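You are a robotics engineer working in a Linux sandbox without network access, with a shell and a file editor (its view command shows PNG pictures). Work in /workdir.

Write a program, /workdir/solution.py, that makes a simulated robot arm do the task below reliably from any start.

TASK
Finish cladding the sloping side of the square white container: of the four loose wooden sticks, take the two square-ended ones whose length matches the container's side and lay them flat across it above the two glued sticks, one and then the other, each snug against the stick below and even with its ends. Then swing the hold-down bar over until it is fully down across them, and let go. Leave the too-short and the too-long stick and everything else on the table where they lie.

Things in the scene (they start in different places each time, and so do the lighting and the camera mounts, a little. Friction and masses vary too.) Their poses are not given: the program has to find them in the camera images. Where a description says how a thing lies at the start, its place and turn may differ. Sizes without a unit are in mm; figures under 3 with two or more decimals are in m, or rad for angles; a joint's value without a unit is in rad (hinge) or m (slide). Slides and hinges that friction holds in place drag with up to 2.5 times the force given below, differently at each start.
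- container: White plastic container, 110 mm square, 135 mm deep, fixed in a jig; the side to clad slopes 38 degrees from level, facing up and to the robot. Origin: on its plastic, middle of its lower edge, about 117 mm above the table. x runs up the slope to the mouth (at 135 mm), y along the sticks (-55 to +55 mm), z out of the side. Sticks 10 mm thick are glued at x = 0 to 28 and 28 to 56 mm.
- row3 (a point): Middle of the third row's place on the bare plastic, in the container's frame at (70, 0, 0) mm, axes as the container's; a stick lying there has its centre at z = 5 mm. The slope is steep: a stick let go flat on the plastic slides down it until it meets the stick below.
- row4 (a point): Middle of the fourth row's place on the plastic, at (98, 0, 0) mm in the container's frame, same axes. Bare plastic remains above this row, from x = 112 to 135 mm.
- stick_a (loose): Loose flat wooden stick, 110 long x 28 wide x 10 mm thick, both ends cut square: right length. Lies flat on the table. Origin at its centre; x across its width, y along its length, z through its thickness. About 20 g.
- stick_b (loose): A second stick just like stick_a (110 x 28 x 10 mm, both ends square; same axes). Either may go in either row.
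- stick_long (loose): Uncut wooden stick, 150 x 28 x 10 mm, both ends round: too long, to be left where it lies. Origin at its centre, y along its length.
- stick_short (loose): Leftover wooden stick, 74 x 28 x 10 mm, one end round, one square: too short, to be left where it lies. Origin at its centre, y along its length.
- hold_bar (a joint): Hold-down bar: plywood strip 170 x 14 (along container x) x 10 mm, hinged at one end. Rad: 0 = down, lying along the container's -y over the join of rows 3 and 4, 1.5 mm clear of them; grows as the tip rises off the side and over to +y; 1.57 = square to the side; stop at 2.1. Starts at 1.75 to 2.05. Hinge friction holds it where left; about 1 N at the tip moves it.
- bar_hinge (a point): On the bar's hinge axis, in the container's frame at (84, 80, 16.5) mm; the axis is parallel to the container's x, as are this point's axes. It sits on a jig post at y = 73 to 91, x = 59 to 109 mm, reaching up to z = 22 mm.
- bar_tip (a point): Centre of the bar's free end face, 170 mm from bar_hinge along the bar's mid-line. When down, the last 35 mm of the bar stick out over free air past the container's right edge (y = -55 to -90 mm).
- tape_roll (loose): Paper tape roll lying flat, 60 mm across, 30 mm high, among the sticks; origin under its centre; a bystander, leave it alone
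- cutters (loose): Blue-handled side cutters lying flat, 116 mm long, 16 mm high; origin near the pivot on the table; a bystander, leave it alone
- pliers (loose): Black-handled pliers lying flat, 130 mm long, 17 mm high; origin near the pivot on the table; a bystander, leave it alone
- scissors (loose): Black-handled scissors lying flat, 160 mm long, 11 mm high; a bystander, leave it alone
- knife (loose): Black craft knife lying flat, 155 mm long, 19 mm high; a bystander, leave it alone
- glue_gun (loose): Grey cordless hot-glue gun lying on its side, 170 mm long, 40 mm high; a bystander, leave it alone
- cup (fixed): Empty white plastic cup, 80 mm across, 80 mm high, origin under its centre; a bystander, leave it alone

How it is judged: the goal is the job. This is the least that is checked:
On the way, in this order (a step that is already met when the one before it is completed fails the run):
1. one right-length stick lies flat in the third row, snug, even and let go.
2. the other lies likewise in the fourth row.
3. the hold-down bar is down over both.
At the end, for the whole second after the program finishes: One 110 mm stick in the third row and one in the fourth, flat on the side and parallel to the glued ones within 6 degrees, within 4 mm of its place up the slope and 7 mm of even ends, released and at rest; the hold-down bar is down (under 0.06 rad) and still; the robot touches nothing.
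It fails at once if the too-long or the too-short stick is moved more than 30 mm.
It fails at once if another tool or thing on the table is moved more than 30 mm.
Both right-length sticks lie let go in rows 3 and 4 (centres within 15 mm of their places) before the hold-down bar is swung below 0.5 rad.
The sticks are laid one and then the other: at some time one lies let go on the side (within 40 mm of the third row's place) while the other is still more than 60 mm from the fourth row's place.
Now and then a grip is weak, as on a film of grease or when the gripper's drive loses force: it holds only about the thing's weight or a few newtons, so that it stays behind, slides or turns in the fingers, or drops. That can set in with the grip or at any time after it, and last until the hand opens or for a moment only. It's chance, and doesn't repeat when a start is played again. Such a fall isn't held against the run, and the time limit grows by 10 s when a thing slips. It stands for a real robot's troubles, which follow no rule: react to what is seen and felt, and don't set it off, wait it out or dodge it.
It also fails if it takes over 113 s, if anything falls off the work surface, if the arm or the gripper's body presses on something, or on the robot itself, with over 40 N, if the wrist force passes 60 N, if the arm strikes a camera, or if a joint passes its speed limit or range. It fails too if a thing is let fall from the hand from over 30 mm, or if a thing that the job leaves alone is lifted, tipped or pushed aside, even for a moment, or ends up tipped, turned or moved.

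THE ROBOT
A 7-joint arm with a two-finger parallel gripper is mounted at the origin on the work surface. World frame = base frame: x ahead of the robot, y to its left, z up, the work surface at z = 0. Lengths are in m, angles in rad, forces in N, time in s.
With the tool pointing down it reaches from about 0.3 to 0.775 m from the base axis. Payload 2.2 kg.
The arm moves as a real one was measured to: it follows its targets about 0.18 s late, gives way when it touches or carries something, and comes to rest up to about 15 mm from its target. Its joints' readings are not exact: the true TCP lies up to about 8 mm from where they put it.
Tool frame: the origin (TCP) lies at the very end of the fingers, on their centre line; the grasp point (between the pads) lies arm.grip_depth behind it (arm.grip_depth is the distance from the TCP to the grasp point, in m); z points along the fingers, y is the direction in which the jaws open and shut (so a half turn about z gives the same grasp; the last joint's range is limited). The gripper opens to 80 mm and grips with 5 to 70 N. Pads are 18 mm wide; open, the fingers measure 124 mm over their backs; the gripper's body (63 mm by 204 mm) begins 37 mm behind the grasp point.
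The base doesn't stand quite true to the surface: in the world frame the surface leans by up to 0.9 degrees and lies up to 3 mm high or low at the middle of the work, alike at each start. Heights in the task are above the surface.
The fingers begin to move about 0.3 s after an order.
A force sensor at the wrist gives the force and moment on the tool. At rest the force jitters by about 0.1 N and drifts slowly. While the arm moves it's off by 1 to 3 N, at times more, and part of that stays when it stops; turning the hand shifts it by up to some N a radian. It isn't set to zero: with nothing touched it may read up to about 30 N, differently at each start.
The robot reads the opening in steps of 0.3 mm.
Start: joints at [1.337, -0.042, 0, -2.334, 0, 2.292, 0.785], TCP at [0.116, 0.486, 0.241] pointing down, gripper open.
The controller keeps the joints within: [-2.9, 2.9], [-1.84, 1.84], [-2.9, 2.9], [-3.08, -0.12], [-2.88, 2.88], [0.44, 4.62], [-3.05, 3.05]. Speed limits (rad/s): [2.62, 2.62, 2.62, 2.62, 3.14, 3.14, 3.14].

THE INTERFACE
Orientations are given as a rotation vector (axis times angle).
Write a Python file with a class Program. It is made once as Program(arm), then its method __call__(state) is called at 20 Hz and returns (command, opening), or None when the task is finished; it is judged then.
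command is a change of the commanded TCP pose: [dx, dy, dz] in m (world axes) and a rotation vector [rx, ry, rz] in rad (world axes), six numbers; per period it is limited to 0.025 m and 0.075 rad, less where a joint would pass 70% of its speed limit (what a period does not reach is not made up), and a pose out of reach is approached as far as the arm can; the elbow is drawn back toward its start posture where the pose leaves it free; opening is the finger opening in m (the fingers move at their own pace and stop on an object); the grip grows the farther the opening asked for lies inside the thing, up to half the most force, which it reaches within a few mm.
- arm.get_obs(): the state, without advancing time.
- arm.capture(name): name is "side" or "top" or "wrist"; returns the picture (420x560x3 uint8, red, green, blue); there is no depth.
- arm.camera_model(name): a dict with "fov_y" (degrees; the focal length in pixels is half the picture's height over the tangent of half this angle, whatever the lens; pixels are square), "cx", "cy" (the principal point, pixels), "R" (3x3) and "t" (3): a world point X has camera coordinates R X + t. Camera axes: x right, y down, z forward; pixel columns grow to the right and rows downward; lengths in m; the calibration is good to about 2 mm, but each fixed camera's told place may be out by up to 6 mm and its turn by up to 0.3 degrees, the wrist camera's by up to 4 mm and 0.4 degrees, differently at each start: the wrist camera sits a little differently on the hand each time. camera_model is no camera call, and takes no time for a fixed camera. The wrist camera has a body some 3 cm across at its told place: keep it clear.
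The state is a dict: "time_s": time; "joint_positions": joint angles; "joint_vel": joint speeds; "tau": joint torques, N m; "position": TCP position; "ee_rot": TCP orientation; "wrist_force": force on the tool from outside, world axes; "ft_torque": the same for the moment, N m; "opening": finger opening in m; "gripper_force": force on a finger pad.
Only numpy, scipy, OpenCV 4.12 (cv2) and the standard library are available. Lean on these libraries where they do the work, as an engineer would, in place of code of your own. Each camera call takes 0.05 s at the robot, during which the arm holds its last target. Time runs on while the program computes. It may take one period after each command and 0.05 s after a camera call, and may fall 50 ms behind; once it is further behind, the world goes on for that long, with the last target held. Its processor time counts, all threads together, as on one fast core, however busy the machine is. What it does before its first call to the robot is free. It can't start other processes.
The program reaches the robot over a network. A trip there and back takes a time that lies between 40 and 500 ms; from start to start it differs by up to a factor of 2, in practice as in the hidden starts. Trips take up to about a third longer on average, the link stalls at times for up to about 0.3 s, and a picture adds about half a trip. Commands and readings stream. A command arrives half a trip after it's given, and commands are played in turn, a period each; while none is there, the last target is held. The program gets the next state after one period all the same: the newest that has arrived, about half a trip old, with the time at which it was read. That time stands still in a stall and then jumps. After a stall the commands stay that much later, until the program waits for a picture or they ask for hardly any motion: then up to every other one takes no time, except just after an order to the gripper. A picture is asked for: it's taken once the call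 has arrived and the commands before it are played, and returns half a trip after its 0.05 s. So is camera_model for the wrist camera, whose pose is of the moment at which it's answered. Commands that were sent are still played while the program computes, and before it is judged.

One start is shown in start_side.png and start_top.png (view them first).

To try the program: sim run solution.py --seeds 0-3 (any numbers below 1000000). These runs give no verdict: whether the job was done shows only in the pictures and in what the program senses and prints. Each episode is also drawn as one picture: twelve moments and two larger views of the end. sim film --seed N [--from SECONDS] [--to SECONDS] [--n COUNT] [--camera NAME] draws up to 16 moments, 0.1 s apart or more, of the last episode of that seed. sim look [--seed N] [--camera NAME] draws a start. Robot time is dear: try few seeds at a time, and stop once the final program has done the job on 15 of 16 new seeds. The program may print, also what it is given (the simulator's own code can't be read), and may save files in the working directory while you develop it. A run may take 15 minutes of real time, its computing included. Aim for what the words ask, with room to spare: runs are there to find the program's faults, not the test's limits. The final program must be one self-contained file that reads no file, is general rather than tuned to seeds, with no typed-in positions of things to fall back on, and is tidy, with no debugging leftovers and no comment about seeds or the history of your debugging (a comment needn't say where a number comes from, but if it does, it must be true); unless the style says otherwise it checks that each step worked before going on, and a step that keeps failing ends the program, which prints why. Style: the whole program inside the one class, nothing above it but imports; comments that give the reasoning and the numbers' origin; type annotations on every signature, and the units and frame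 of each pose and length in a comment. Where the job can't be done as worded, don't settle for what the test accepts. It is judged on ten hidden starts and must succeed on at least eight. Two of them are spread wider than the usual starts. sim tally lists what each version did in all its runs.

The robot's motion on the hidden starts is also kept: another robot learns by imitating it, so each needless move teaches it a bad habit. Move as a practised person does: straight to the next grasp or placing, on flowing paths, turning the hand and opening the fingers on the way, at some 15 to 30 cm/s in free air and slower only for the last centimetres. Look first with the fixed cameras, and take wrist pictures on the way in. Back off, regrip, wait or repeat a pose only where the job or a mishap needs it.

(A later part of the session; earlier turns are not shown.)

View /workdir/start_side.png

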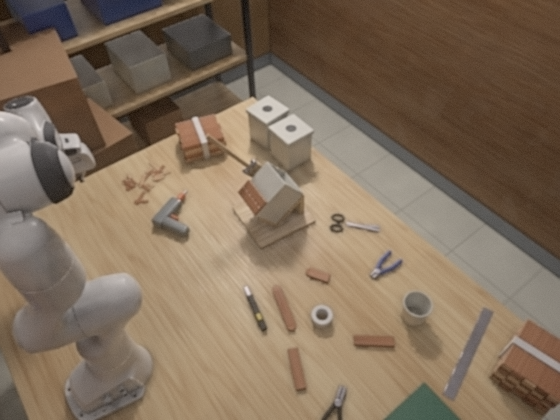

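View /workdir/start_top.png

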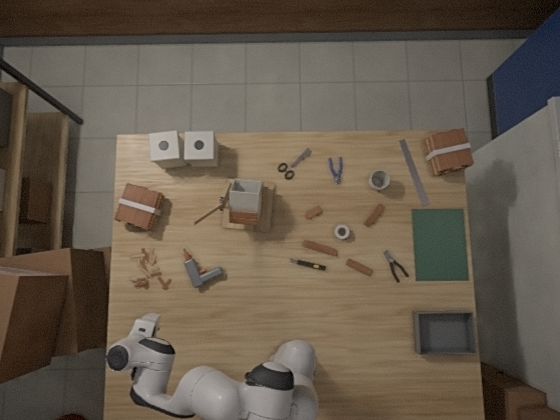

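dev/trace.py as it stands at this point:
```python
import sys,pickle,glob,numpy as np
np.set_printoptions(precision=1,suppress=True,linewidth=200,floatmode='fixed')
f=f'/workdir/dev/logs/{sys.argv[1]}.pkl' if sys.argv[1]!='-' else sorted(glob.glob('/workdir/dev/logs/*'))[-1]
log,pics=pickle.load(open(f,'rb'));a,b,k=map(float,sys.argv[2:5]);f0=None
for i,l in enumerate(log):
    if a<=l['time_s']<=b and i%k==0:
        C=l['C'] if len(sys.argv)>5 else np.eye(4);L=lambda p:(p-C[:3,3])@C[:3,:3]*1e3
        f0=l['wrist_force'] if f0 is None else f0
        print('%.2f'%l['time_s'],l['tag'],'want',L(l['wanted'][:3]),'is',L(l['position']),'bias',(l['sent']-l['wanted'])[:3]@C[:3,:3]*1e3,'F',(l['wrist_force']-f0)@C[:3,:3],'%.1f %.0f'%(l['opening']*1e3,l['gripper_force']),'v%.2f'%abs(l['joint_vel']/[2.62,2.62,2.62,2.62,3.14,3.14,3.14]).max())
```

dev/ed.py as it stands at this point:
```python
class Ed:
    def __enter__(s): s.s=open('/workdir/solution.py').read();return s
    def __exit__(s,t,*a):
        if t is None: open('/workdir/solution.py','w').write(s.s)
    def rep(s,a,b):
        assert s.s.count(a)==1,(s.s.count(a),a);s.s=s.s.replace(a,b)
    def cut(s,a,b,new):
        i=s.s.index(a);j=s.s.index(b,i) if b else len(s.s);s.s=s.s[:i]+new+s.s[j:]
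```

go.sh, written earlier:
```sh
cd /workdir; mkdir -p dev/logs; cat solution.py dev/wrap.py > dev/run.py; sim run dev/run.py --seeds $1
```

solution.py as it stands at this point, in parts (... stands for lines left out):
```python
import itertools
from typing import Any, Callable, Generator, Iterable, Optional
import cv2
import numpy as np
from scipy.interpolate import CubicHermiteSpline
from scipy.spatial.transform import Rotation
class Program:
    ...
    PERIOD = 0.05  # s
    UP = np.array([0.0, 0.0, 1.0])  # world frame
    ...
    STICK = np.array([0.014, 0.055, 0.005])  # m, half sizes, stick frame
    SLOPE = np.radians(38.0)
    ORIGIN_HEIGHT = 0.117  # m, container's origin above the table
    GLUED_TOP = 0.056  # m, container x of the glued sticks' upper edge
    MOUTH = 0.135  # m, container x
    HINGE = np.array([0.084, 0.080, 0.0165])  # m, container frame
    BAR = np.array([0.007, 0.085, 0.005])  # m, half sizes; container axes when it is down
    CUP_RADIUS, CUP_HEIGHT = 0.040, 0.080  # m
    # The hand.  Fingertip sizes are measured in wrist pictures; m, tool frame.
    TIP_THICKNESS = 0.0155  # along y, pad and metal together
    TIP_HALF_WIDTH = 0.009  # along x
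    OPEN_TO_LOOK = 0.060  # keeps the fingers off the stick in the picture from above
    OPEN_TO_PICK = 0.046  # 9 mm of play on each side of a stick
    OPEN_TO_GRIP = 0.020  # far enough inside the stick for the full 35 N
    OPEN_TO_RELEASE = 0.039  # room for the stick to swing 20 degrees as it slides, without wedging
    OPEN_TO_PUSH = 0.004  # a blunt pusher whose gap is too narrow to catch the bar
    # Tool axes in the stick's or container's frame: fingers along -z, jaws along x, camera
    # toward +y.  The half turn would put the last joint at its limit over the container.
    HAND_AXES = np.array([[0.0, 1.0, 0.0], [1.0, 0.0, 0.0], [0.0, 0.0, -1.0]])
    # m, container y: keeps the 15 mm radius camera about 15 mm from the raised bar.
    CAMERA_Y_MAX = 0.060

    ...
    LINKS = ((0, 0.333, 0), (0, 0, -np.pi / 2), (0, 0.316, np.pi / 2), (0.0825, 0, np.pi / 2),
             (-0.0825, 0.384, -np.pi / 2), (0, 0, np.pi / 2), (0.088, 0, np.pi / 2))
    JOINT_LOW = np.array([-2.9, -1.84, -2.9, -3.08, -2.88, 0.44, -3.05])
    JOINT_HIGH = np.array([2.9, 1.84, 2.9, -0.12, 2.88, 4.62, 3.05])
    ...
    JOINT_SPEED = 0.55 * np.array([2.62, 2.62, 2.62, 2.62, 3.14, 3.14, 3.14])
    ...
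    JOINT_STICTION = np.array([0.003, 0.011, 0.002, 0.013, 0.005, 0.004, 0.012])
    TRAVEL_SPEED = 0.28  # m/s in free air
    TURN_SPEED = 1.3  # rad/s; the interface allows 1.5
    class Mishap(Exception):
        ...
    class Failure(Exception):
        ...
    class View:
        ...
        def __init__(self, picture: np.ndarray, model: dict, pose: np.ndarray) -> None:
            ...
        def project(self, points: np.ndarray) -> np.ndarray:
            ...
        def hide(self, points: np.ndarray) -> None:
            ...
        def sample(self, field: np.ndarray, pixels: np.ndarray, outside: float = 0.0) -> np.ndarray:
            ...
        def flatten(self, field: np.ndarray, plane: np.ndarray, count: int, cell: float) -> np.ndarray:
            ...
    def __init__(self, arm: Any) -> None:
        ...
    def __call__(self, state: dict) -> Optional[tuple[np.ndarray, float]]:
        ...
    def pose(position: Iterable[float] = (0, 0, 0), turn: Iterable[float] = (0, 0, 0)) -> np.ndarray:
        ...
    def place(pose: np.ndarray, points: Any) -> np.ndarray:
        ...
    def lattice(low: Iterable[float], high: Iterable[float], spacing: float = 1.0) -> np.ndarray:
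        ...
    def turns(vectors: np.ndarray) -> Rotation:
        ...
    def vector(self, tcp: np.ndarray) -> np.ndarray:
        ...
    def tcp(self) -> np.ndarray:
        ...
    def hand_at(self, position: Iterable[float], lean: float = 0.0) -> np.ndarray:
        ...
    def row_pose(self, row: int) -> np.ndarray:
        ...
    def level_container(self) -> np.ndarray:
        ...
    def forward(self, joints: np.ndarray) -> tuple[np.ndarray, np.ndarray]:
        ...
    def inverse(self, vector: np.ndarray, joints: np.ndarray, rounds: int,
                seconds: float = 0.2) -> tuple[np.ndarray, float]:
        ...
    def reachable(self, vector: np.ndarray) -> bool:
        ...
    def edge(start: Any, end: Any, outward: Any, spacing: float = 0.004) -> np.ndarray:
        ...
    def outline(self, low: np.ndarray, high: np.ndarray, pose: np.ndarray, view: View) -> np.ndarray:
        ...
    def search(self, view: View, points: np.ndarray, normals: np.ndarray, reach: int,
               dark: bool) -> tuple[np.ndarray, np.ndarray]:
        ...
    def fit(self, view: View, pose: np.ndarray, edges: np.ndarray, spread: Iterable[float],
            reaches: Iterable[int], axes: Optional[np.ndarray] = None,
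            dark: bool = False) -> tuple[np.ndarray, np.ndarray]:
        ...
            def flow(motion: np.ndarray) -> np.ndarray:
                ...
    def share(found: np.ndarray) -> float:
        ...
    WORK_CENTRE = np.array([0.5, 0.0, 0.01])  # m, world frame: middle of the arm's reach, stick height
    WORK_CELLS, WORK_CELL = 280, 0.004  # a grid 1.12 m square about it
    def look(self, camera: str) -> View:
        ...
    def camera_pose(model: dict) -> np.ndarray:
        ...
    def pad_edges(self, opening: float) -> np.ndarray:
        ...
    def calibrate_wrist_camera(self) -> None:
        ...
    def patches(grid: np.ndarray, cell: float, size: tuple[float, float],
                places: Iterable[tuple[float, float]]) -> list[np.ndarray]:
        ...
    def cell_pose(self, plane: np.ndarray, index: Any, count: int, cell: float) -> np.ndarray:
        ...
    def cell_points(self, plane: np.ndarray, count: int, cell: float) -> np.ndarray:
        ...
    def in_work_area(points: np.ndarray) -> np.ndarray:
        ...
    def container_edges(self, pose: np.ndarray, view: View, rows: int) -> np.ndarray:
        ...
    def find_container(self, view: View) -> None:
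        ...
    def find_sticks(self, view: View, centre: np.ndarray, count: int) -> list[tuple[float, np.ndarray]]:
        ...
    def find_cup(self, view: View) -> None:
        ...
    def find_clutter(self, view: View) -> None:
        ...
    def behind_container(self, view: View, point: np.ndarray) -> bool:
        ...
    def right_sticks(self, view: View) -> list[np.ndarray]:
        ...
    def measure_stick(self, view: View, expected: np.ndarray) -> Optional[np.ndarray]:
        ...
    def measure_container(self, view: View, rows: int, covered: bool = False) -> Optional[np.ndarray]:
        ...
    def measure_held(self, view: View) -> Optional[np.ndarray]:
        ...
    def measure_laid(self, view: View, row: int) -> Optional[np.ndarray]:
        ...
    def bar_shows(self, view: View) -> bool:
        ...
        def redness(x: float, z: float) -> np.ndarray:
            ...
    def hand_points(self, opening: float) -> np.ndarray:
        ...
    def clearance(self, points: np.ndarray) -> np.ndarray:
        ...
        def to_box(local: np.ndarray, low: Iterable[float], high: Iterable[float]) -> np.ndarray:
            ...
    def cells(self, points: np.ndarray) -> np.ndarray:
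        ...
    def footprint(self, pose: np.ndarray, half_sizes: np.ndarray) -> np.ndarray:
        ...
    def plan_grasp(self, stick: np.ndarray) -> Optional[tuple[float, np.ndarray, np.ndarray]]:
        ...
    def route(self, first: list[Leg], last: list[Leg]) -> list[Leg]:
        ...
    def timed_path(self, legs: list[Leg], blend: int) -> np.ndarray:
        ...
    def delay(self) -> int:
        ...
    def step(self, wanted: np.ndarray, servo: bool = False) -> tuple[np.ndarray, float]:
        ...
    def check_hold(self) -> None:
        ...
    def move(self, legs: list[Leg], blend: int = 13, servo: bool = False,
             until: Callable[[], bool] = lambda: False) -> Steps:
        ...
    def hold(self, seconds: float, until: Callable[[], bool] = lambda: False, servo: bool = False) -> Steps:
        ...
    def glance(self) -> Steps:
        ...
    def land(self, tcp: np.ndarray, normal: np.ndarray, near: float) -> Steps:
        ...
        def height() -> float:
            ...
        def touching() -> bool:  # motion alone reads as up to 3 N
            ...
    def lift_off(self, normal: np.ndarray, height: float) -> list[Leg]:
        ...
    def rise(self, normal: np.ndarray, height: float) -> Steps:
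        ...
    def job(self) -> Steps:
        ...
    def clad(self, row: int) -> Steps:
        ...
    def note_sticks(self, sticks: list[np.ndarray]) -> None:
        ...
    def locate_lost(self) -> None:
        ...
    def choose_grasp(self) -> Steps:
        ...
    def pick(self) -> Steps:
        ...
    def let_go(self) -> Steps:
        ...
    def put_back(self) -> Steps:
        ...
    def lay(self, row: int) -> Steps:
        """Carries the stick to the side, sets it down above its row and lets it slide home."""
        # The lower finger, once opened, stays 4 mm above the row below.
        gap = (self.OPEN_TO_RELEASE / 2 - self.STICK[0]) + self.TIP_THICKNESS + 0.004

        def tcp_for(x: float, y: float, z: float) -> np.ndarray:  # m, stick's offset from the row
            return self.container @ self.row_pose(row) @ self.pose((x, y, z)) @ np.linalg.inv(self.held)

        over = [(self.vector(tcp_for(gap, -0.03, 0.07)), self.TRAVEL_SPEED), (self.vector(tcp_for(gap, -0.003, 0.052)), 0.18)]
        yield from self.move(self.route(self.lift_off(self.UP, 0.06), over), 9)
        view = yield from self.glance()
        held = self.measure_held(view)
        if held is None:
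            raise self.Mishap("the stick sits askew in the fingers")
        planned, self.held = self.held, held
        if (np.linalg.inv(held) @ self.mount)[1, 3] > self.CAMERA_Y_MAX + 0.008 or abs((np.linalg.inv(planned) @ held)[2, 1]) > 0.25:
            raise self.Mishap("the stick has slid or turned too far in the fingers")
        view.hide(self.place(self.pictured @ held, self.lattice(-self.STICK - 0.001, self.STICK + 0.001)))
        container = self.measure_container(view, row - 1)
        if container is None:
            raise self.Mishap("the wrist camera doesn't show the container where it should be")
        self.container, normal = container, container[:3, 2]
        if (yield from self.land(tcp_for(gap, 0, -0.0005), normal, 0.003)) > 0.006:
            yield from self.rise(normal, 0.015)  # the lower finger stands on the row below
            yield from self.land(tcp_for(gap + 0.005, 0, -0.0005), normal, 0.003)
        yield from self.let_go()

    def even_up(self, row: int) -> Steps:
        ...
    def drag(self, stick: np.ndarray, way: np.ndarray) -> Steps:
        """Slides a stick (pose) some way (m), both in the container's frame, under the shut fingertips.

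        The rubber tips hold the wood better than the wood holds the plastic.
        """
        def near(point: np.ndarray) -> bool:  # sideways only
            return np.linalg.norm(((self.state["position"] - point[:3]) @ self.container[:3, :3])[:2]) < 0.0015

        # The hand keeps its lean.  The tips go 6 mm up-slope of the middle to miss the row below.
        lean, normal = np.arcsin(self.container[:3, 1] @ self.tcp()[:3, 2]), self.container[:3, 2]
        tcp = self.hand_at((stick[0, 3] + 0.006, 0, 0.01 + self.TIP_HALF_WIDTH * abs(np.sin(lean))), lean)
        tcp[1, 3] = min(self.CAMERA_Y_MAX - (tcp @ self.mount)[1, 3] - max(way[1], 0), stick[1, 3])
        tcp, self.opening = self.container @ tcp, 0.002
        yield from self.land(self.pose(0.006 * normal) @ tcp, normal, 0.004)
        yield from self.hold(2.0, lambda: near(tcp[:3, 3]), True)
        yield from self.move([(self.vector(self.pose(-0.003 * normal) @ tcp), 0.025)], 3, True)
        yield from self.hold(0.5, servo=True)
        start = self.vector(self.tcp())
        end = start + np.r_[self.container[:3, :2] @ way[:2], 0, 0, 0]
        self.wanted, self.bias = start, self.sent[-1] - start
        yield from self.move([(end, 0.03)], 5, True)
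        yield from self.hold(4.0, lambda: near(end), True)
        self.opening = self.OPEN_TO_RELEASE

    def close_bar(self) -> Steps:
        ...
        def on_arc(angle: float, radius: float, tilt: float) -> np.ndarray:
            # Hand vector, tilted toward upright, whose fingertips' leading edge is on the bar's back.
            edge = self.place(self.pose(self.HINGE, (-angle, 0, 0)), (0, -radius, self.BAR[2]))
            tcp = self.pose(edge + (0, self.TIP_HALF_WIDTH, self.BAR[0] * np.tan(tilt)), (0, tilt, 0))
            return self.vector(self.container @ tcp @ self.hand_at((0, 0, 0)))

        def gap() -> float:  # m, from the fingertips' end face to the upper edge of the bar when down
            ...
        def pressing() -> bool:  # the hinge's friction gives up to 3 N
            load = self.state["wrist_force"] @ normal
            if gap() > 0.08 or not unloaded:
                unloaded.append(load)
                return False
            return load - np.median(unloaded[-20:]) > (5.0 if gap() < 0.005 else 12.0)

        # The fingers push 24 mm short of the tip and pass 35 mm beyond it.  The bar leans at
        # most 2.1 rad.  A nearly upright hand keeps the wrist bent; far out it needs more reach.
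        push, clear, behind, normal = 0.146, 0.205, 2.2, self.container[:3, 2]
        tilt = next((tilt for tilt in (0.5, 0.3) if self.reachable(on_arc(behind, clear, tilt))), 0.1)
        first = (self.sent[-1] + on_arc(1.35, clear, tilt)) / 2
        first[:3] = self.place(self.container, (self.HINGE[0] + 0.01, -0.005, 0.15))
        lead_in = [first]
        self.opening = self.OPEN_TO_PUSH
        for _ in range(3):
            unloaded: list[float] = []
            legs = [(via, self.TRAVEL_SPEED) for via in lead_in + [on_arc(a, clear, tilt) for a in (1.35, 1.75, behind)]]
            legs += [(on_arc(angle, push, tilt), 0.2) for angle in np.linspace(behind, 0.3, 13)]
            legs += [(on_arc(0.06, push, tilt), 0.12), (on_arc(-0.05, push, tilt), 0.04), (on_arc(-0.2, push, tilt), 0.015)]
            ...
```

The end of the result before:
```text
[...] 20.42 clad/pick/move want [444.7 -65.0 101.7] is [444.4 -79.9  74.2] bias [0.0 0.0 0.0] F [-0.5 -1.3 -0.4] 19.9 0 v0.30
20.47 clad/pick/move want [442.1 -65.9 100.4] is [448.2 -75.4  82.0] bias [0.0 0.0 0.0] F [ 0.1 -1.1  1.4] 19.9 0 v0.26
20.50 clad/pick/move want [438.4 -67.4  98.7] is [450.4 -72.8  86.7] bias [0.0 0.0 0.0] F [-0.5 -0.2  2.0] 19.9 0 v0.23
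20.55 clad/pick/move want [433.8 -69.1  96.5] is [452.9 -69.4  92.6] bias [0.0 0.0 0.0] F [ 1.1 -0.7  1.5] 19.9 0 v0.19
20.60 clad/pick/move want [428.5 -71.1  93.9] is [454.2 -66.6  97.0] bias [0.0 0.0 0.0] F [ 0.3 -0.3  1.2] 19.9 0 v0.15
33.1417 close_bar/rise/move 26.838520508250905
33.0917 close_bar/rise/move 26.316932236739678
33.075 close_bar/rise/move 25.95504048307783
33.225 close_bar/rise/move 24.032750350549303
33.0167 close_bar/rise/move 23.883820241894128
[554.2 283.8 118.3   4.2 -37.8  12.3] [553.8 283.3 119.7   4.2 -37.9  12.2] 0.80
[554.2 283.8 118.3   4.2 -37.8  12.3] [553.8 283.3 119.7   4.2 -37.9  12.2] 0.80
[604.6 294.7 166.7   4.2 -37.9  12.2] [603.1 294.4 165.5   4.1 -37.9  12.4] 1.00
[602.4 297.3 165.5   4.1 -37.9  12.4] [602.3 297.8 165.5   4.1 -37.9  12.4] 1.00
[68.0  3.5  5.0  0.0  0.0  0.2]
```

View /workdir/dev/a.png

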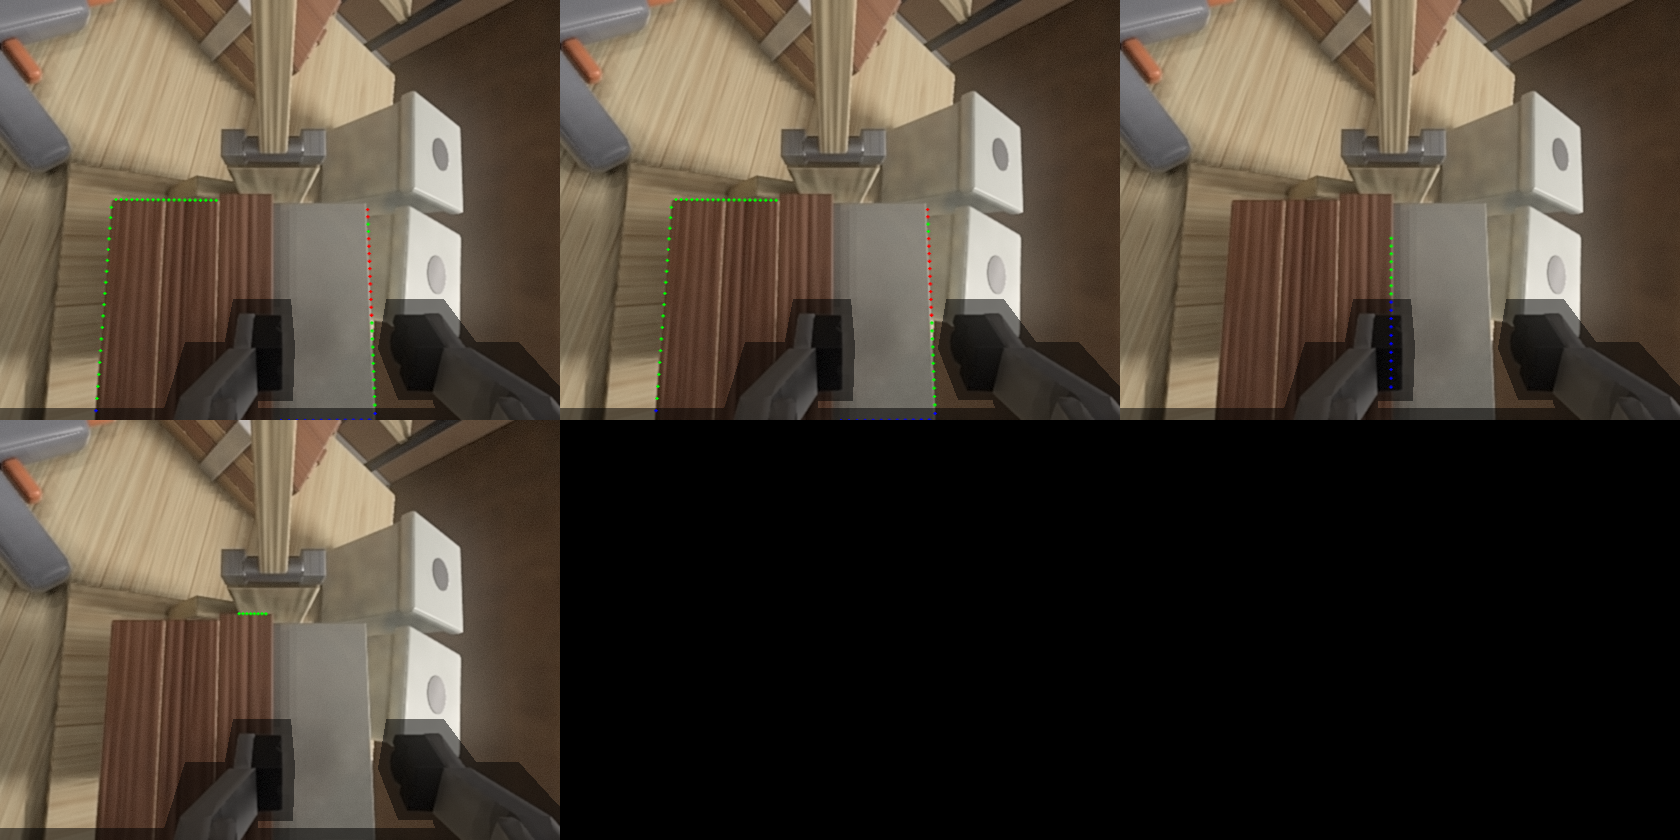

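```bash
cd /workdir/dev; python3 trace.py 1799222601164 29.5 34 2 c
```

View /workdir/pics/film_12_2.png

```text
29.57 close_bar/move want [ 84.0 179.9 146.3] is [ 75.1 170.6 194.0] bias [0.0 0.0 0.0] F [0.0 0.0 0.0] 4.0 0 v0.37
29.68 close_bar/move want [ 84.0 164.8 146.3] is [ 77.5 187.5 183.7] bias [0.0 0.0 0.0] F [-0.9  0.4  1.5] 4.0 0 v0.28
29.75 close_bar/move want [ 84.0 147.5 152.7] is [ 79.6 192.7 175.0] bias [0.0 0.0 0.0] F [-1.4  0.8  1.0] 4.0 0 v0.20
29.88 close_bar/move want [ 84.0 128.9 159.4] is [ 80.7 188.3 159.4] bias [0.0 0.0 0.0] F [-1.0 -1.5 -0.2] 4.0 0 v0.09
29.98 close_bar/move want [ 84.0 109.5 163.5] is [ 82.8 179.9 149.8] bias [0.0 0.0 0.0] F [-1.2 -2.0  0.3] 4.0 0 v0.08
30.07 close_bar/move want [ 84.0  89.8 165.0] is [ 85.3 168.8 144.3] bias [0.0 0.0 0.0] F [-0.8 -1.3 -2.0] 4.0 0 v0.13
30.18 close_bar/move want [ 84.0  70.0 163.8] is [ 87.3 156.8 146.6] bias [0.0 0.0 0.0] F [-2.0  1.3 -0.6] 4.0 0 v0.20
30.25 close_bar/move want [ 84.0  50.6 159.8] is [ 88.4 146.2 152.2] bias [0.0 0.0 0.0] F [-1.3  1.0 -0.4] 4.0 0 v0.25
30.38 close_bar/move want [ 84.0  31.9 153.2] is [ 90.3 124.3 162.1] bias [0.0 0.0 0.0] F [-0.9 -1.1 -0.8] 4.0 0 v0.26
30.44 close_bar/move want [ 84.0  14.3 144.2] is [ 91.0 111.2 165.8] bias [0.0 0.0 0.0] F [-1.0 -0.4 -0.5] 4.0 0 v0.25
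30.57 close_bar/move want [ 84.0  -1.9 132.8] is [ 91.4  85.0 167.7] bias [0.0 0.0 0.0] F [-0.8 -0.2  0.5] 4.0 1 v0.23
30.63 close_bar/move want [ 84.0 -16.5 119.3] is [ 91.7  71.1 166.4] bias [0.0 0.0 0.0] F [-0.6 -0.5  1.8] 4.0 1 v0.22
30.63 close_bar/move want [ 84.0 -29.0 104.0] is [ 91.7  71.1 166.4] bias [0.0 0.0 0.0] F [-0.6 -0.5  1.8] 4.0 1 v0.22
30.63 close_bar/move want [ 84.0 -39.2  87.5] is [ 91.7  71.1 166.4] bias [0.0 0.0 0.0] F [-0.6 -0.5  1.8] 4.0 1 v0.22
30.97 close_bar/move want [ 84.0 -46.5  71.6] is [ 92.2  10.6 143.8] bias [0.0 0.0 0.0] F [ 2.4 -3.3  3.1] 4.0 1 v0.08
31.07 close_bar/move want [ 84.0 -51.0  57.7] is [ 92.3   5.2 140.5] bias [0.0 0.0 0.0] F [ 2.1 -1.0  2.1] 4.0 1 v0.04
31.18 close_bar/move want [ 84.0 -53.8  46.0] is [ 92.4  -0.9 136.0] bias [0.0 0.0 0.0] F [ 2.0 -1.4  3.4] 4.0 1 v0.10
31.27 close_bar/move want [ 84.0 -55.6  36.7] is [ 92.6 -10.8 128.0] bias [0.0 0.0 0.0] F [ 2.3 -0.2  2.1] 4.0 1 v0.14
31.35 close_bar/move want [ 84.0 -56.5  30.4] is [ 92.7 -22.4 117.1] bias [0.0 0.0 0.0] F [ 3.0 -1.9  2.8] 4.0 2 v0.16
31.48 close_bar/move want [ 84.0 -56.8  26.0] is [ 92.9 -39.6  94.7] bias [0.0 0.0 0.0] F [3.5 0.5 0.9] 4.0 2 v0.36
31.57 close_bar/move want [ 84.0 -56.9  22.1] is [ 93.0 -49.7  75.7] bias [0.0 0.0 0.0] F [ 4.8 -1.4  0.0] 4.0 3 v0.47
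31.67 close_bar/move want [ 84.0 -57.0  18.9] is [ 93.1 -55.7  60.6] bias [0.0 0.0 0.0] F [ 6.9  0.0 -0.0] 4.0 4 v0.47
31.77 close_bar/move want [ 84.0 -56.9  16.6] is [ 93.4 -59.2  48.3] bias [0.0 0.0 0.0] F [ 5.1 -0.0 -0.5] 4.0 3 v0.37
31.87 close_bar/move want [ 84.0 -56.8  15.0] is [ 93.3 -60.7  40.2] bias [0.0 0.0 0.0] F [ 5.7 -1.9  0.7] 4.0 4 v0.25
31.98 close_bar/move want [ 84.0 -56.7  13.5] is [ 92.3 -61.3  34.8] bias [0.0 0.0 0.0] F [ 0.5 -1.5  0.0] 4.0 0 v0.14
32.08 close_bar/move want [ 84.0 -56.5  12.0] is [ 89.3 -61.1  31.0] bias [0.0 0.0 0.0] F [ 3.9 -1.6  0.6] 4.0 2 v0.09
32.17 close_bar/move want [ 84.0 -56.4  10.5] is [ 89.3 -61.3  27.6] bias [0.0 0.0 0.0] F [ 3.7 -2.1  1.4] 4.0 2 v0.08
32.26 close_bar/move want [ 84.0 -56.3   9.0] is [ 89.3 -61.4  25.0] bias [0.0 0.0 0.0] F [ 4.2 -2.7  1.1] 4.0 2 v0.07
32.38 close_bar/move want [ 84.0 -56.1   7.6] is [ 89.3 -61.5  21.9] bias [0.0 0.0 0.0] F [ 4.3 -2.4  1.5] 4.0 2 v0.06
32.48 close_bar/move want [ 84.0 -56.0   6.1] is [ 89.3 -61.5  19.8] bias [0.0 0.0 0.0] F [ 3.8 -3.0  1.8] 4.0 2 v0.05
32.57 close_bar/rise/move want [ 83.6 -56.1   5.4] is [ 89.4 -61.3  18.4] bias [0.0 0.0 0.0] F [ 3.6 -5.7  9.5] 4.0 5 v0.04
32.67 close_bar/rise/move want [ 78.6 -58.7   6.0] is [ 89.4 -61.3  17.9] bias [0.0 0.0 0.0] F [ 3.6 -8.2 17.4] 4.0 8 v0.03
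32.77 close_bar/rise/move want [ 73.0 -61.6  10.0] is [ 89.4 -61.3  17.9] bias [0.0 0.0 0.0] F [ 3.8 -8.7 18.2] 4.0 9 v0.03
32.88 close_bar/rise/move want [ 72.1 -62.1  19.4] is [ 89.4 -61.3  17.8] bias [0.0 0.0 0.0] F [ 3.3 -8.7 18.7] 4.0 9 v0.03
32.98 close_bar/rise/move want [ 72.1 -62.1  36.1] is [ 89.4 -61.3  17.7] bias [0.0 0.0 0.0] F [ 3.1 -9.1 20.7] 4.0 10 v0.03
33.08 close_bar/rise/move want [ 72.1 -62.1  55.2] is [ 89.4 -61.3  17.5] bias [0.0 0.0 0.0] F [  3.9 -10.7  23.8] 4.0 12 v0.03
33.14 close_bar/rise/move want [ 72.1 -62.1  65.4] is [ 89.3 -61.4  17.5] bias [0.0 0.0 0.0] F [  4.8 -10.8  24.5] 4.0 12 v0.02
33.27 close_bar/rise/move want [ 72.1 -62.1  66.3] is [ 89.0 -61.5  17.6] bias [0.0 0.0 0.0] F [ 7.2 -6.5 19.6] 4.0 11 v0.02
33.38 close_bar/glance/hold want [ 72.1 -62.1  66.3] is [ 89.2 -61.6  18.7] bias [0.0 0.0 0.0] F [ 4.8 -1.5 -0.6] 4.0 4 v0.06
```

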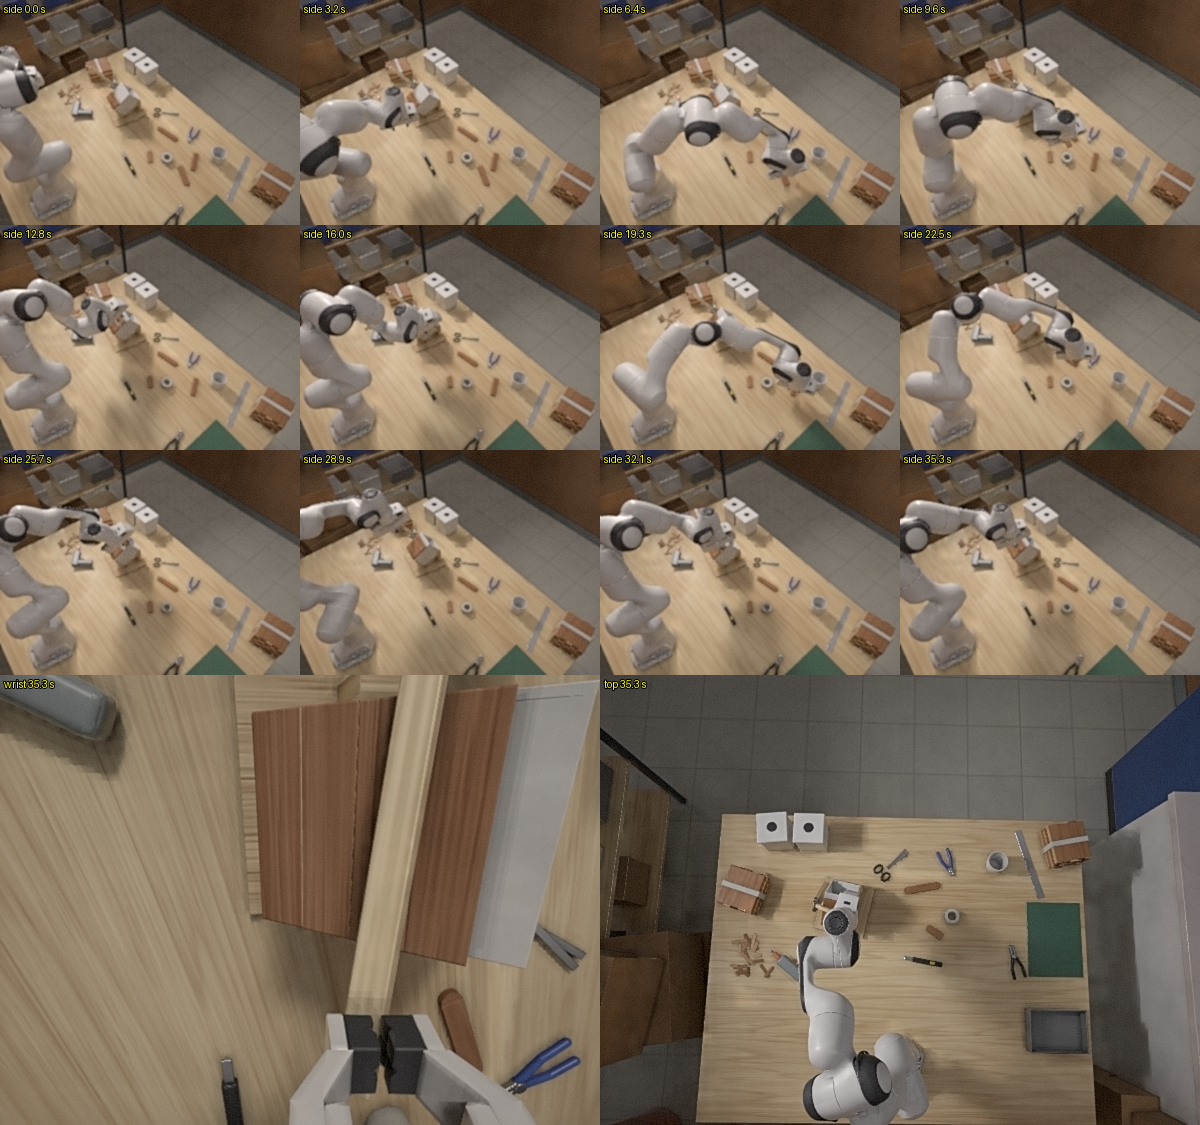

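```bash
cd /workdir; python3 - <<'E'
import sys;sys.path.insert(0,'dev')
from ed import Ed
with Ed() as e:
    e.rep("OPEN_TO_PUSH = 0.004  # a blunt pusher whose gap is too narrow to catch the bar","OPEN_TO_PUSH = 0.001  # shut, but not squeezing")
    e.rep("self.container @ tcp, 0.002","self.container @ tcp, self.OPEN_TO_PUSH")
    e.rep("edge + (0, self.TIP_HALF_WIDTH,","edge + (-0.002, self.TIP_HALF_WIDTH,")
    e.rep("tilt), 0.015)]","tilt), 0.012)]")
    e.rep("        if (yield from self.land(tcp_for(gap, 0, -0.0005), normal, 0.003)) > 0.006:","        # Pressing makes a leaning hand creep sideways, so it aims for barely touching, and the\n        # fingers get their order while the last millimetres go by.\n        if (yield from self.land(tcp_for(gap, 0, 0.0008), normal, 0.004)) > 0.006:")
    e.rep("tcp_for(gap + 0.005, 0, -0.0005), normal, 0.003)","tcp_for(gap + 0.005, 0, 0.0008), normal, 0.004)")
E
bash dev/go.sh 5-12 | grep -v "drawn\|cont \["
```

```text
seed 5: ran (41.73 s, 0.32 s of it while the program computed)
  peaks (forces smoothed over 0.04 s; joint_speed as a share of its limit): {'wrist_N': 11.26, 'joint_speed': 0.58}
  printed:
    0.9 GRASP at [529.6, -360.5, 5.0, -0.0, 0.0, 0.3] off -19 lean 0 yaw 90 C [450.4, 181.2, 0.0, 0.0, 0.0, -7.7]
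    5.9 stick [536.9, -363.4, 10.7, 0.0, 0.0, 2.6] d [7.3, -3.0, 5.7, 0.0, 0.0, 2.3]
    7.4 land 1.5s err(tool) [-0.6, 0.6, -4.8, 0.1, 0.0, -0.4] h 4.8 F -0.7
    12.0 held [0.0, -19.9, -3.9] change [-0.0, 1.2, -0.0, -1.3, -0.0, -0.5]
    13.5 land 1.5s err(tool) [1.1, -1.0, -3.9, 0.0, -0.4, 0.1] h 3.9 F 0.1
    15.5 LAID 3 [69.4, 0.6, 5.0, 0.0, -0.0, -0.1]
    15.5 GRASP at [571.1, -22.9, 5.0, 0.0, 0.0, -42.3] off -19 lean 0 yaw 48 C [452.4, 185.9, 0.0, 0.0, 0.0, -5.8]
    17.7 stick [572.3, -19.4, 10.9, -0.1, 0.0, -42.0] d [-1.5, 3.4, 5.9, -0.1, -0.0, 0.3]
    19.4 land 1.6s err(tool) [1.2, 0.8, -4.6, -0.1, -0.2, 1.0] h 4.6 F 0.5
    23.0 held [0.0, -18.4, -3.8] change [-0.0, 0.7, -2.5, -0.8, -0.0, 0.3]
    24.2 land 1.2s err(tool) [0.2, -1.0, -3.2, 0.8, -0.0, 0.1] h 3.2 F 0.3
    25.9 LAID 4 [97.0, 11.6, 5.0, 0.0, -0.0, -0.5]
    Row 4: the stick is -1 mm up the slope and 12 mm across
    27.4 land 1.5s err(tool) [-0.6, 0.6, -3.4, 0.1, -0.2, -0.2] h 3.4 F -1.5
    34.3 LAID 4 [97.0, -4.0, 5.0, 0.0, -0.0, -0.5]
    40.4 bar True
    log 1799222696603 trip 0.22
seed 6: ran (56.44 s, 0.31 s of it while the program computed)
  peaks (forces smoothed over 0.04 s; joint_speed as a share of its limit): {'wrist_N': 9.6, 'joint_speed': 0.66}
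  printed:
    0.7 GRASP at [514.0, -429.9, 5.0, 0.0, -0.0, 21.5] off -21 lean 0 yaw 111 C [471.4, 234.6, 0.0, 0.0, 0.0, -1.9]
    6.0 stick [516.3, -426.7, 10.9, -0.1, -0.0, 19.7] d [3.3, 2.1, 5.9, -0.1, -0.0, -1.7]
    7.7 land 1.7s err(tool) [-0.6, 0.4, -4.7, 0.0, 0.0, -0.0] h 4.7 F 0.1
    12.7 held [0.0, -21.3, -4.5] change [0.2, 2.9, -0.6, -0.8, -0.0, -0.3]
    13.8 land 1.2s err(tool) [0.0, -1.0, -3.6, 0.5, -0.2, -0.1] h 3.6 F 0.3
    15.7 LAID 3 [68.9, 9.0, 5.0, 0.0, -0.0, -0.1]
    Row 3: the stick is -1 mm up the slope and 9 mm across
    17.4 land 1.7s err(tool) [-1.0, 0.5, -3.8, -0.1, -0.5, -0.3] h 3.8 F -0.4
    24.0 cont None
    24.0 LAID 3 [66.9, -1.4, 5.0, 0.0, -0.0, -0.4]
    Row 3: the stick is -3 mm up the slope and -1 mm across
    25.7 land 1.7s err(tool) [-0.2, -0.7, -4.0, 0.1, -0.3, -0.3] h 3.9 F -0.4
    28.5 LAID 3 [68.8, 0.6, 5.0, 0.0, 0.0, -0.1]
    28.5 GRASP at [598.6, -139.5, 5.0, 0.0, -0.0, 76.8] off -21 lean 0 yaw 167 C [471.7, 244.9, 0.0, 0.0, 0.0, -3.8]
    31.9 stick [606.5, -141.6, 11.9, -0.0, -0.0, 71.5] d [-0.3, -8.1, 6.9, -0.0, 0.0, -5.4]
    33.3 land 1.4s err(tool) [-0.6, 0.7, -4.6, 0.3, 0.2, -0.9] h 4.6 F 0.1
    37.8 held [0.0, -22.0, -3.2] change [0.4, 2.5, -2.1, -0.4, 0.0, -0.8]
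    39.0 land 1.2s err(tool) [0.6, -0.7, -3.6, 0.3, -0.8, 0.0] h 3.6 F 0.8
    40.7 LAID 4 [97.4, 7.7, 5.0, 0.0, -0.0, -0.3]
    Row 4: the stick is -1 mm up the slope and 8 mm across
    42.3 land 1.6s err(tool) [-1.9, 1.0, -3.4, 0.1, -0.3, -0.2] h 3.4 F -1.2
    49.2 LAID 4 [97.3, -2.2, 5.0, 0.0, -0.0, -0.2]
    55.1 bar True
    log 1799222712398 trip 0.24
seed 7: ran (43.22 s, 0.24 s of it while the program computed)
  peaks (forces smoothed over 0.04 s; joint_speed as a share of its limit): {'wrist_N': 12.03, 'joint_speed': 0.59}
  printed:
    0.7 GRASP at [422.6, -80.2, 5.0, -0.0, 0.0, 37.6] off -21 lean 0 yaw 128 C [548.1, 192.2, 0.0, 0.0, 0.0, -8.2]
    4.6 stick [427.2, -76.5, 5.5, -0.0, -0.0, 38.3] d [5.9, 0.1, 0.5, -0.0, -0.0, 0.8]
    6.0 land 1.3s err(tool) [-0.1, 0.2, -4.6, 0.4, 0.1, 0.0] h 4.6 F 0.0
    9.6 held [0.0, -23.1, -3.8] change [-0.3, 1.6, -0.2, -2.0, 0.0, 0.6]
    10.8 land 1.2s err(tool) [1.7, -2.6, -3.2, 0.1, -0.6, -0.7] h 3.2 F 0.3
    12.7 LAID 3 [68.7, 7.2, 5.0, 0.0, 0.0, -0.1]
    Row 3: the stick is -1 mm up the slope and 7 mm across
    14.1 land 1.5s err(tool) [-3.4, 0.2, -3.7, 0.1, -0.1, 0.1] h 3.5 F -0.8
    18.3 LAID 3 [68.7, -2.5, 5.0, 0.0, -0.0, -0.2]
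    18.3 GRASP at [433.6, -355.2, 5.0, 0.0, -0.0, 38.4] off -21 lean 0 yaw 128 C [548.9, 199.5, 0.0, 0.0, 0.0, -7.9]
    21.6 stick [430.1, -358.4, 9.0, 0.0, 0.0, 38.9] d [-4.8, -0.4, 4.0, 0.0, 0.0, 0.5]
    23.1 land 1.5s err(tool) [-0.7, -0.2, -4.4, 0.0, 0.1, -1.0] h 4.4 F 0.7
    27.7 held [0.0, -22.0, -3.2] change [0.2, 1.0, -1.3, -2.3, -0.0, -0.3]
    28.9 land 1.2s err(tool) [-1.0, -1.1, -3.9, 0.3, -0.6, -0.1] h 3.9 F 0.3
    30.5 LAID 4 [97.2, 13.5, 5.0, 0.0, -0.0, -0.2]
    Row 4: the stick is -1 mm up the slope and 14 mm across
    32.0 land 1.5s err(tool) [-0.6, -0.2, -4.0, 0.2, -0.3, -0.2] h 3.9 F -0.0
    36.3 LAID 4 [97.1, -3.7, 5.0, -0.0, -0.0, -0.2]
    41.8 bar True
    log 1799222695752 trip 0.18
seed 8: ran (55.91 s, 0.37 s of it while the program computed)
  peaks (forces smoothed over 0.04 s; joint_speed as a share of its limit): {'wrist_N': 10.83, 'joint_speed': 0.61}
  printed:
    0.8 GRASP at [466.0, -92.7, 5.0, -0.0, 0.0, 50.2] off -22 lean 0 yaw 140 C [521.3, 233.3, 0.0, 0.0, 0.0, -5.4]
    5.0 stick [469.5, -91.8, 10.3, 0.0, 0.0, 49.5] d [2.9, -2.0, 5.3, 0.1, 0.0, -0.7]
    6.7 land 1.7s err(tool) [-1.0, 1.2, -4.9, -0.5, 0.1, 0.0] h 4.9 F 0.1
    10.5 held [0.0, -22.7, -4.0] change [0.5, 1.9, -2.7, -0.9, -0.0, -0.8]
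    12.0 land 1.4s err(tool) [0.2, 0.1, -3.6, -0.1, -1.0, -0.1] h 3.6 F 0.1
    13.8 LAID 3 [68.9, 6.5, 5.0, 0.0, -0.0, -0.1]
    Row 3: the stick is -1 mm up the slope and 6 mm across
    15.6 land 1.8s err(tool) [-1.0, -0.6, -3.8, 0.1, -0.4, -0.2] h 3.7 F -1.1
    22.4 LAID 3 [68.9, -3.2, 5.0, 0.0, -0.0, -0.3]
    22.4 GRASP at [613.2, -361.4, 5.0, 0.0, 0.0, -81.5] off -36 lean 0 yaw 8 C [520.3, 241.1, 0.0, 0.0, 0.0, -5.6]
    25.8 stick [616.1, -362.8, 10.8, -0.0, 0.0, -79.6] d [1.9, 2.7, 5.8, -0.0, -0.0, 1.9]
    27.3 land 1.5s err(tool) [-0.2, -0.1, -5.0, 0.1, -0.3, -0.1] h 5.0 F -0.8
    Row 4: the stick slipped out of the fingers
    29.4 GRASP at [616.1, -362.8, 10.8, -0.0, 0.0, -79.6] off -36 lean 0 yaw 10 C [520.3, 241.1, 0.0, 0.0, 0.0, -5.6]
    30.9 stick [619.3, -368.4, 12.5, -0.0, 0.0, -80.9] d [6.0, 2.2, 1.6, 0.0, 0.0, -1.4]
    32.7 land 1.7s err(tool) [0.3, 0.1, -4.7, -0.0, -0.0, -0.1] h 4.7 F 0.3
    37.3 held [0.0, -35.8, -3.4] change [-0.6, -1.0, -1.3, -0.6, -0.0, 1.1]
    38.5 land 1.2s err(tool) [-0.4, -0.9, -3.6, 0.4, -0.6, -0.2] h 3.6 F 0.2
    40.4 LAID 4 [97.2, 9.9, 5.0, -0.0, -0.0, -0.3]
    Row 4: the stick is -1 mm up the slope and 10 mm across
    41.9 land 1.6s err(tool) [-1.0, 0.6, -4.0, 0.1, -0.3, -0.2] h 3.9 F 0.3
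    48.8 LAID 4 [97.1, -3.6, 5.0, 0.0, -0.0, -0.2]
    54.5 bar True
    log 1799222717481 trip 0.24
seed 9: ran (41.5 s, 0.32 s of it while the program computed)
  peaks (forces smoothed over 0.04 s; joint_speed as a share of its limit): {'wrist_N': 14.79, 'joint_speed': 0.59}
  printed:
    0.9 GRASP at [521.4, -39.3, 5.0, 0.0, -0.0, 87.2] off 0 lean 28 yaw 177 C [518.2, 222.8, 0.0, 0.0, 0.0, 7.6]
    5.2 stick [521.7, -43.3, 7.2, -0.0, 0.0, 86.7] d [-4.0, -0.5, 2.2, 0.0, 0.0, -0.5]
    7.1 land 1.9s err(tool) [0.7, 0.1, -5.2, -0.0, -0.0, -0.3] h 4.9 F -0.1
    10.8 held [0.0, -0.3, 0.1] change [-0.4, 0.9, -0.6, -1.2, -0.0, 0.0]
    12.0 land 1.2s err(tool) [0.4, -1.7, -3.6, 0.3, -0.4, 0.1] h 3.3 F 0.3
    14.0 LAID 3 [68.9, 2.0, 5.0, -0.0, -0.0, -0.1]
    14.0 GRASP at [615.1, -281.9, 5.0, 0.0, 0.0, -81.6] off -18 lean 22 yaw 8 C [512.6, 220.3, 0.0, 0.0, 0.0, 7.8]
    17.3 stick [612.6, -282.3, 12.3, -0.0, -0.0, -81.1] d [0.0, -2.5, 7.3, -0.0, -0.0, 0.5]
    19.1 land 1.8s err(tool) [3.1, 1.7, -4.0, 0.0, 0.2, -0.7] h 4.9 F 0.3
    23.4 held [0.0, -14.7, -0.9] change [-0.7, -0.1, -1.4, -1.5, -0.0, 0.2]
    24.6 land 1.3s err(tool) [0.1, -2.2, -3.1, 0.2, 0.4, 0.2] h 2.9 F 0.3
    26.6 LAID 4 [97.5, 5.5, 5.0, -0.0, -0.0, 0.2]
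    Row 4: the stick is -0 mm up the slope and 6 mm across
    28.1 land 1.5s err(tool) [-1.1, -1.9, -4.1, 0.4, -0.3, -0.2] h 3.3 F 0.1
    33.7 LAID 4 [97.5, 0.3, 5.0, -0.0, 0.0, 0.1]
    40.1 bar True
    log 1799222745035 trip 0.27
seed 10: ran (37.31 s, 0.33 s of it while the program computed)
  peaks (forces smoothed over 0.04 s; joint_speed as a share of its limit): {'wrist_N': 8.09, 'joint_speed': 0.53}
  printed:
    0.9 GRASP at [556.2, -72.8, 5.0, 0.0, -0.0, 102.7] off -23 lean 0 yaw 193 C [401.9, 200.2, 0.0, 0.0, 0.0, -9.8]
    5.8 stick [562.1, -74.8, 6.8, -0.0, -0.0, 103.4] d [-3.3, -5.3, 1.8, -0.0, 0.0, 0.7]
    7.4 land 1.7s err(tool) [-1.1, -0.9, -4.0, -0.1, 0.1, -1.1] h 4.0 F 0.1
    12.1 held [0.0, -25.4, -2.0] change [1.8, 0.7, 2.0, 4.7, 0.1, -0.9]
    14.1 land 2.0s err(tool) [1.0, -0.5, -4.1, -0.2, 0.0, 1.0] h 4.0 F 1.6
    16.3 LAID 3 [69.1, 0.0, 5.0, 0.0, -0.0, -0.3]
    16.3 GRASP at [407.9, -285.1, 5.0, 0.0, 0.0, -157.4] off -23 lean 0 yaw -67 C [400.9, 204.6, 0.0, 0.0, 0.0, -10.3]
    19.7 stick [408.7, -287.3, 7.1, 0.0, 0.0, -156.5] d [0.1, 2.3, 2.1, -0.0, 0.0, 0.9]
    21.6 land 1.9s err(tool) [1.6, -1.0, -4.7, -0.1, 0.1, -0.0] h 4.7 F -0.2
    26.0 held [0.0, -22.8, -4.0] change [-0.4, -2.2, 0.7, 1.0, 0.0, 0.0]
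    27.4 land 1.4s err(tool) [0.1, -0.0, -3.6, 0.6, 0.6, -0.1] h 3.6 F -0.2
    29.8 LAID 4 [97.0, 1.7, 5.0, -0.0, -0.0, -0.3]
    35.9 bar True
    log 1799222738387 trip 0.31
seed 11: ran (51.15 s, 0.28 s of it while the program computed)
  peaks (forces smoothed over 0.04 s; joint_speed as a share of its limit): {'wrist_N': 12.49, 'joint_speed': 0.58}
  printed:
    0.8 GRASP at [628.3, -214.1, 5.0, -0.0, 0.0, 16.6] off -24 lean 0 yaw 107 C [456.9, 151.7, 0.0, 0.0, 0.0, -13.4]
    5.8 stick [642.6, -215.3, 12.6, 0.0, 0.0, 18.7] d [13.3, -5.3, 7.6, 0.0, 0.0, 2.0]
    7.5 land 1.7s err(tool) [-1.0, 0.4, -5.0, -0.1, 0.1, -0.7] h 5.0 F 0.1
    11.6 held [0.0, -24.2, -4.1] change [-0.2, 2.3, -1.2, -0.7, -0.0, -0.1]
    12.9 land 1.2s err(tool) [-0.1, 0.0, -3.5, 0.7, -0.2, 0.1] h 3.5 F 0.3
    14.6 LAID 3 [68.9, 10.4, 5.0, 0.0, -0.0, -0.2]
    Row 3: the stick is -1 mm up the slope and 10 mm across
    16.2 land 1.6s err(tool) [0.0, 1.0, -3.2, 0.0, -0.1, -0.2] h 3.2 F -1.1
    22.9 LAID 3 [68.3, -4.8, 5.0, 0.0, 0.0, -0.3]
    22.9 GRASP at [591.0, -328.4, 5.0, 0.0, -0.0, 58.3] off -27 lean 0 yaw 148 C [465.3, 157.1, 0.0, 0.0, 0.0, -13.4]
    26.5 stick [589.9, -330.8, 11.9, -0.0, -0.0, 57.1] d [-2.7, -0.4, 6.9, -0.0, -0.0, -1.3]
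    27.9 land 1.4s err(tool) [-0.3, 0.2, -4.6, -0.0, 0.3, -0.0] h 4.6 F -0.4
    32.4 held [0.0, -28.2, -3.7] change [0.0, 2.5, -0.6, -2.9, -0.0, -0.9]
    33.6 land 1.2s err(tool) [0.5, -1.7, -3.2, 1.1, -0.0, 0.4] h 3.2 F 0.2
    35.5 LAID 4 [97.2, 10.8, 5.0, 0.0, -0.0, -0.3]
    Row 4: the stick is -1 mm up the slope and 11 mm across
    37.1 land 1.7s err(tool) [0.5, -1.1, -3.6, 0.4, 0.4, -0.2] h 3.6 F -0.1
    43.9 LAID 4 [97.1, -3.8, 5.0, 0.0, -0.0, -0.3]
    49.8 bar True
    log 1799222771430 trip 0.23
seed 12: ran (47.63 s, 0.28 s of it while the program computed)
  peaks (forces smoothed over 0.04 s; joint_speed as a share of its limit): {'wrist_N': 9.73, 'joint_speed': 0.58}
  printed:
    0.7 GRASP at [563.9, -8.7, 5.0, 0.0, 0.0, 6.4] off -6 lean 8 yaw 96 C [522.5, 291.1, 0.0, 0.0, 0.0, -10.1]
    4.7 stick [568.0, -11.6, 9.9, 0.1, 0.0, 6.2] d [3.8, -3.3, 4.9, 0.1, -0.0, -0.2]
    6.0 land 1.2s err(tool) [0.8, -0.8, -3.8, 0.3, -0.0, -0.1] h 3.8 F 0.3
    9.9 held [0.0, -7.7, -3.0] change [-0.6, 0.3, 0.4, -0.4, 0.0, -0.0]
    11.1 land 1.2s err(tool) [0.6, 0.0, -3.7, 0.0, -0.4, -0.0] h 3.8 F 0.0
    12.8 LAID 3 [67.4, 7.3, 5.0, 0.0, 0.0, -0.9]
    Row 3: the stick is -3 mm up the slope and 7 mm across
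    14.3 land 1.5s err(tool) [-0.3, 0.1, -3.8, 0.0, -0.3, -0.2] h 3.7 F -1.0
    21.0 LAID 3 [69.1, -1.8, 5.0, 0.0, -0.0, -0.6]
    21.0 GRASP at [701.4, -148.2, 5.0, -0.0, 0.0, 60.3] off -20 lean 0 yaw 150 C [521.2, 293.2, 0.0, 0.0, 0.0, -9.5]
    24.4 stick [701.5, -151.5, 14.1, -0.1, -0.0, 59.2] d [-2.9, -1.8, 9.1, -0.1, -0.0, -1.2]
    25.6 land 1.2s err(tool) [2.3, -1.1, -4.8, 0.5, 0.6, -0.1] h 4.8 F 0.1
    30.0 held [0.0, -22.0, -3.5] change [0.4, 0.9, -3.0, -1.1, -0.0, -0.8]
    31.2 land 1.2s err(tool) [-0.4, -1.2, -3.7, 0.3, -0.8, 0.1] h 3.7 F 0.9
    33.0 LAID 4 [97.3, 10.4, 5.0, 0.0, -0.0, -0.6]
    Row 4: the stick is -1 mm up the slope and 10 mm across
    34.4 land 1.4s err(tool) [-3.6, -2.1, -3.0, 0.5, -0.3, -0.2] h 2.9 F -1.4
    40.6 LAID 4 [97.0, -1.2, 5.0, 0.0, -0.0, -0.5]
    46.2 bar True
    log 1799222769144 trip 0.20
8 run
```

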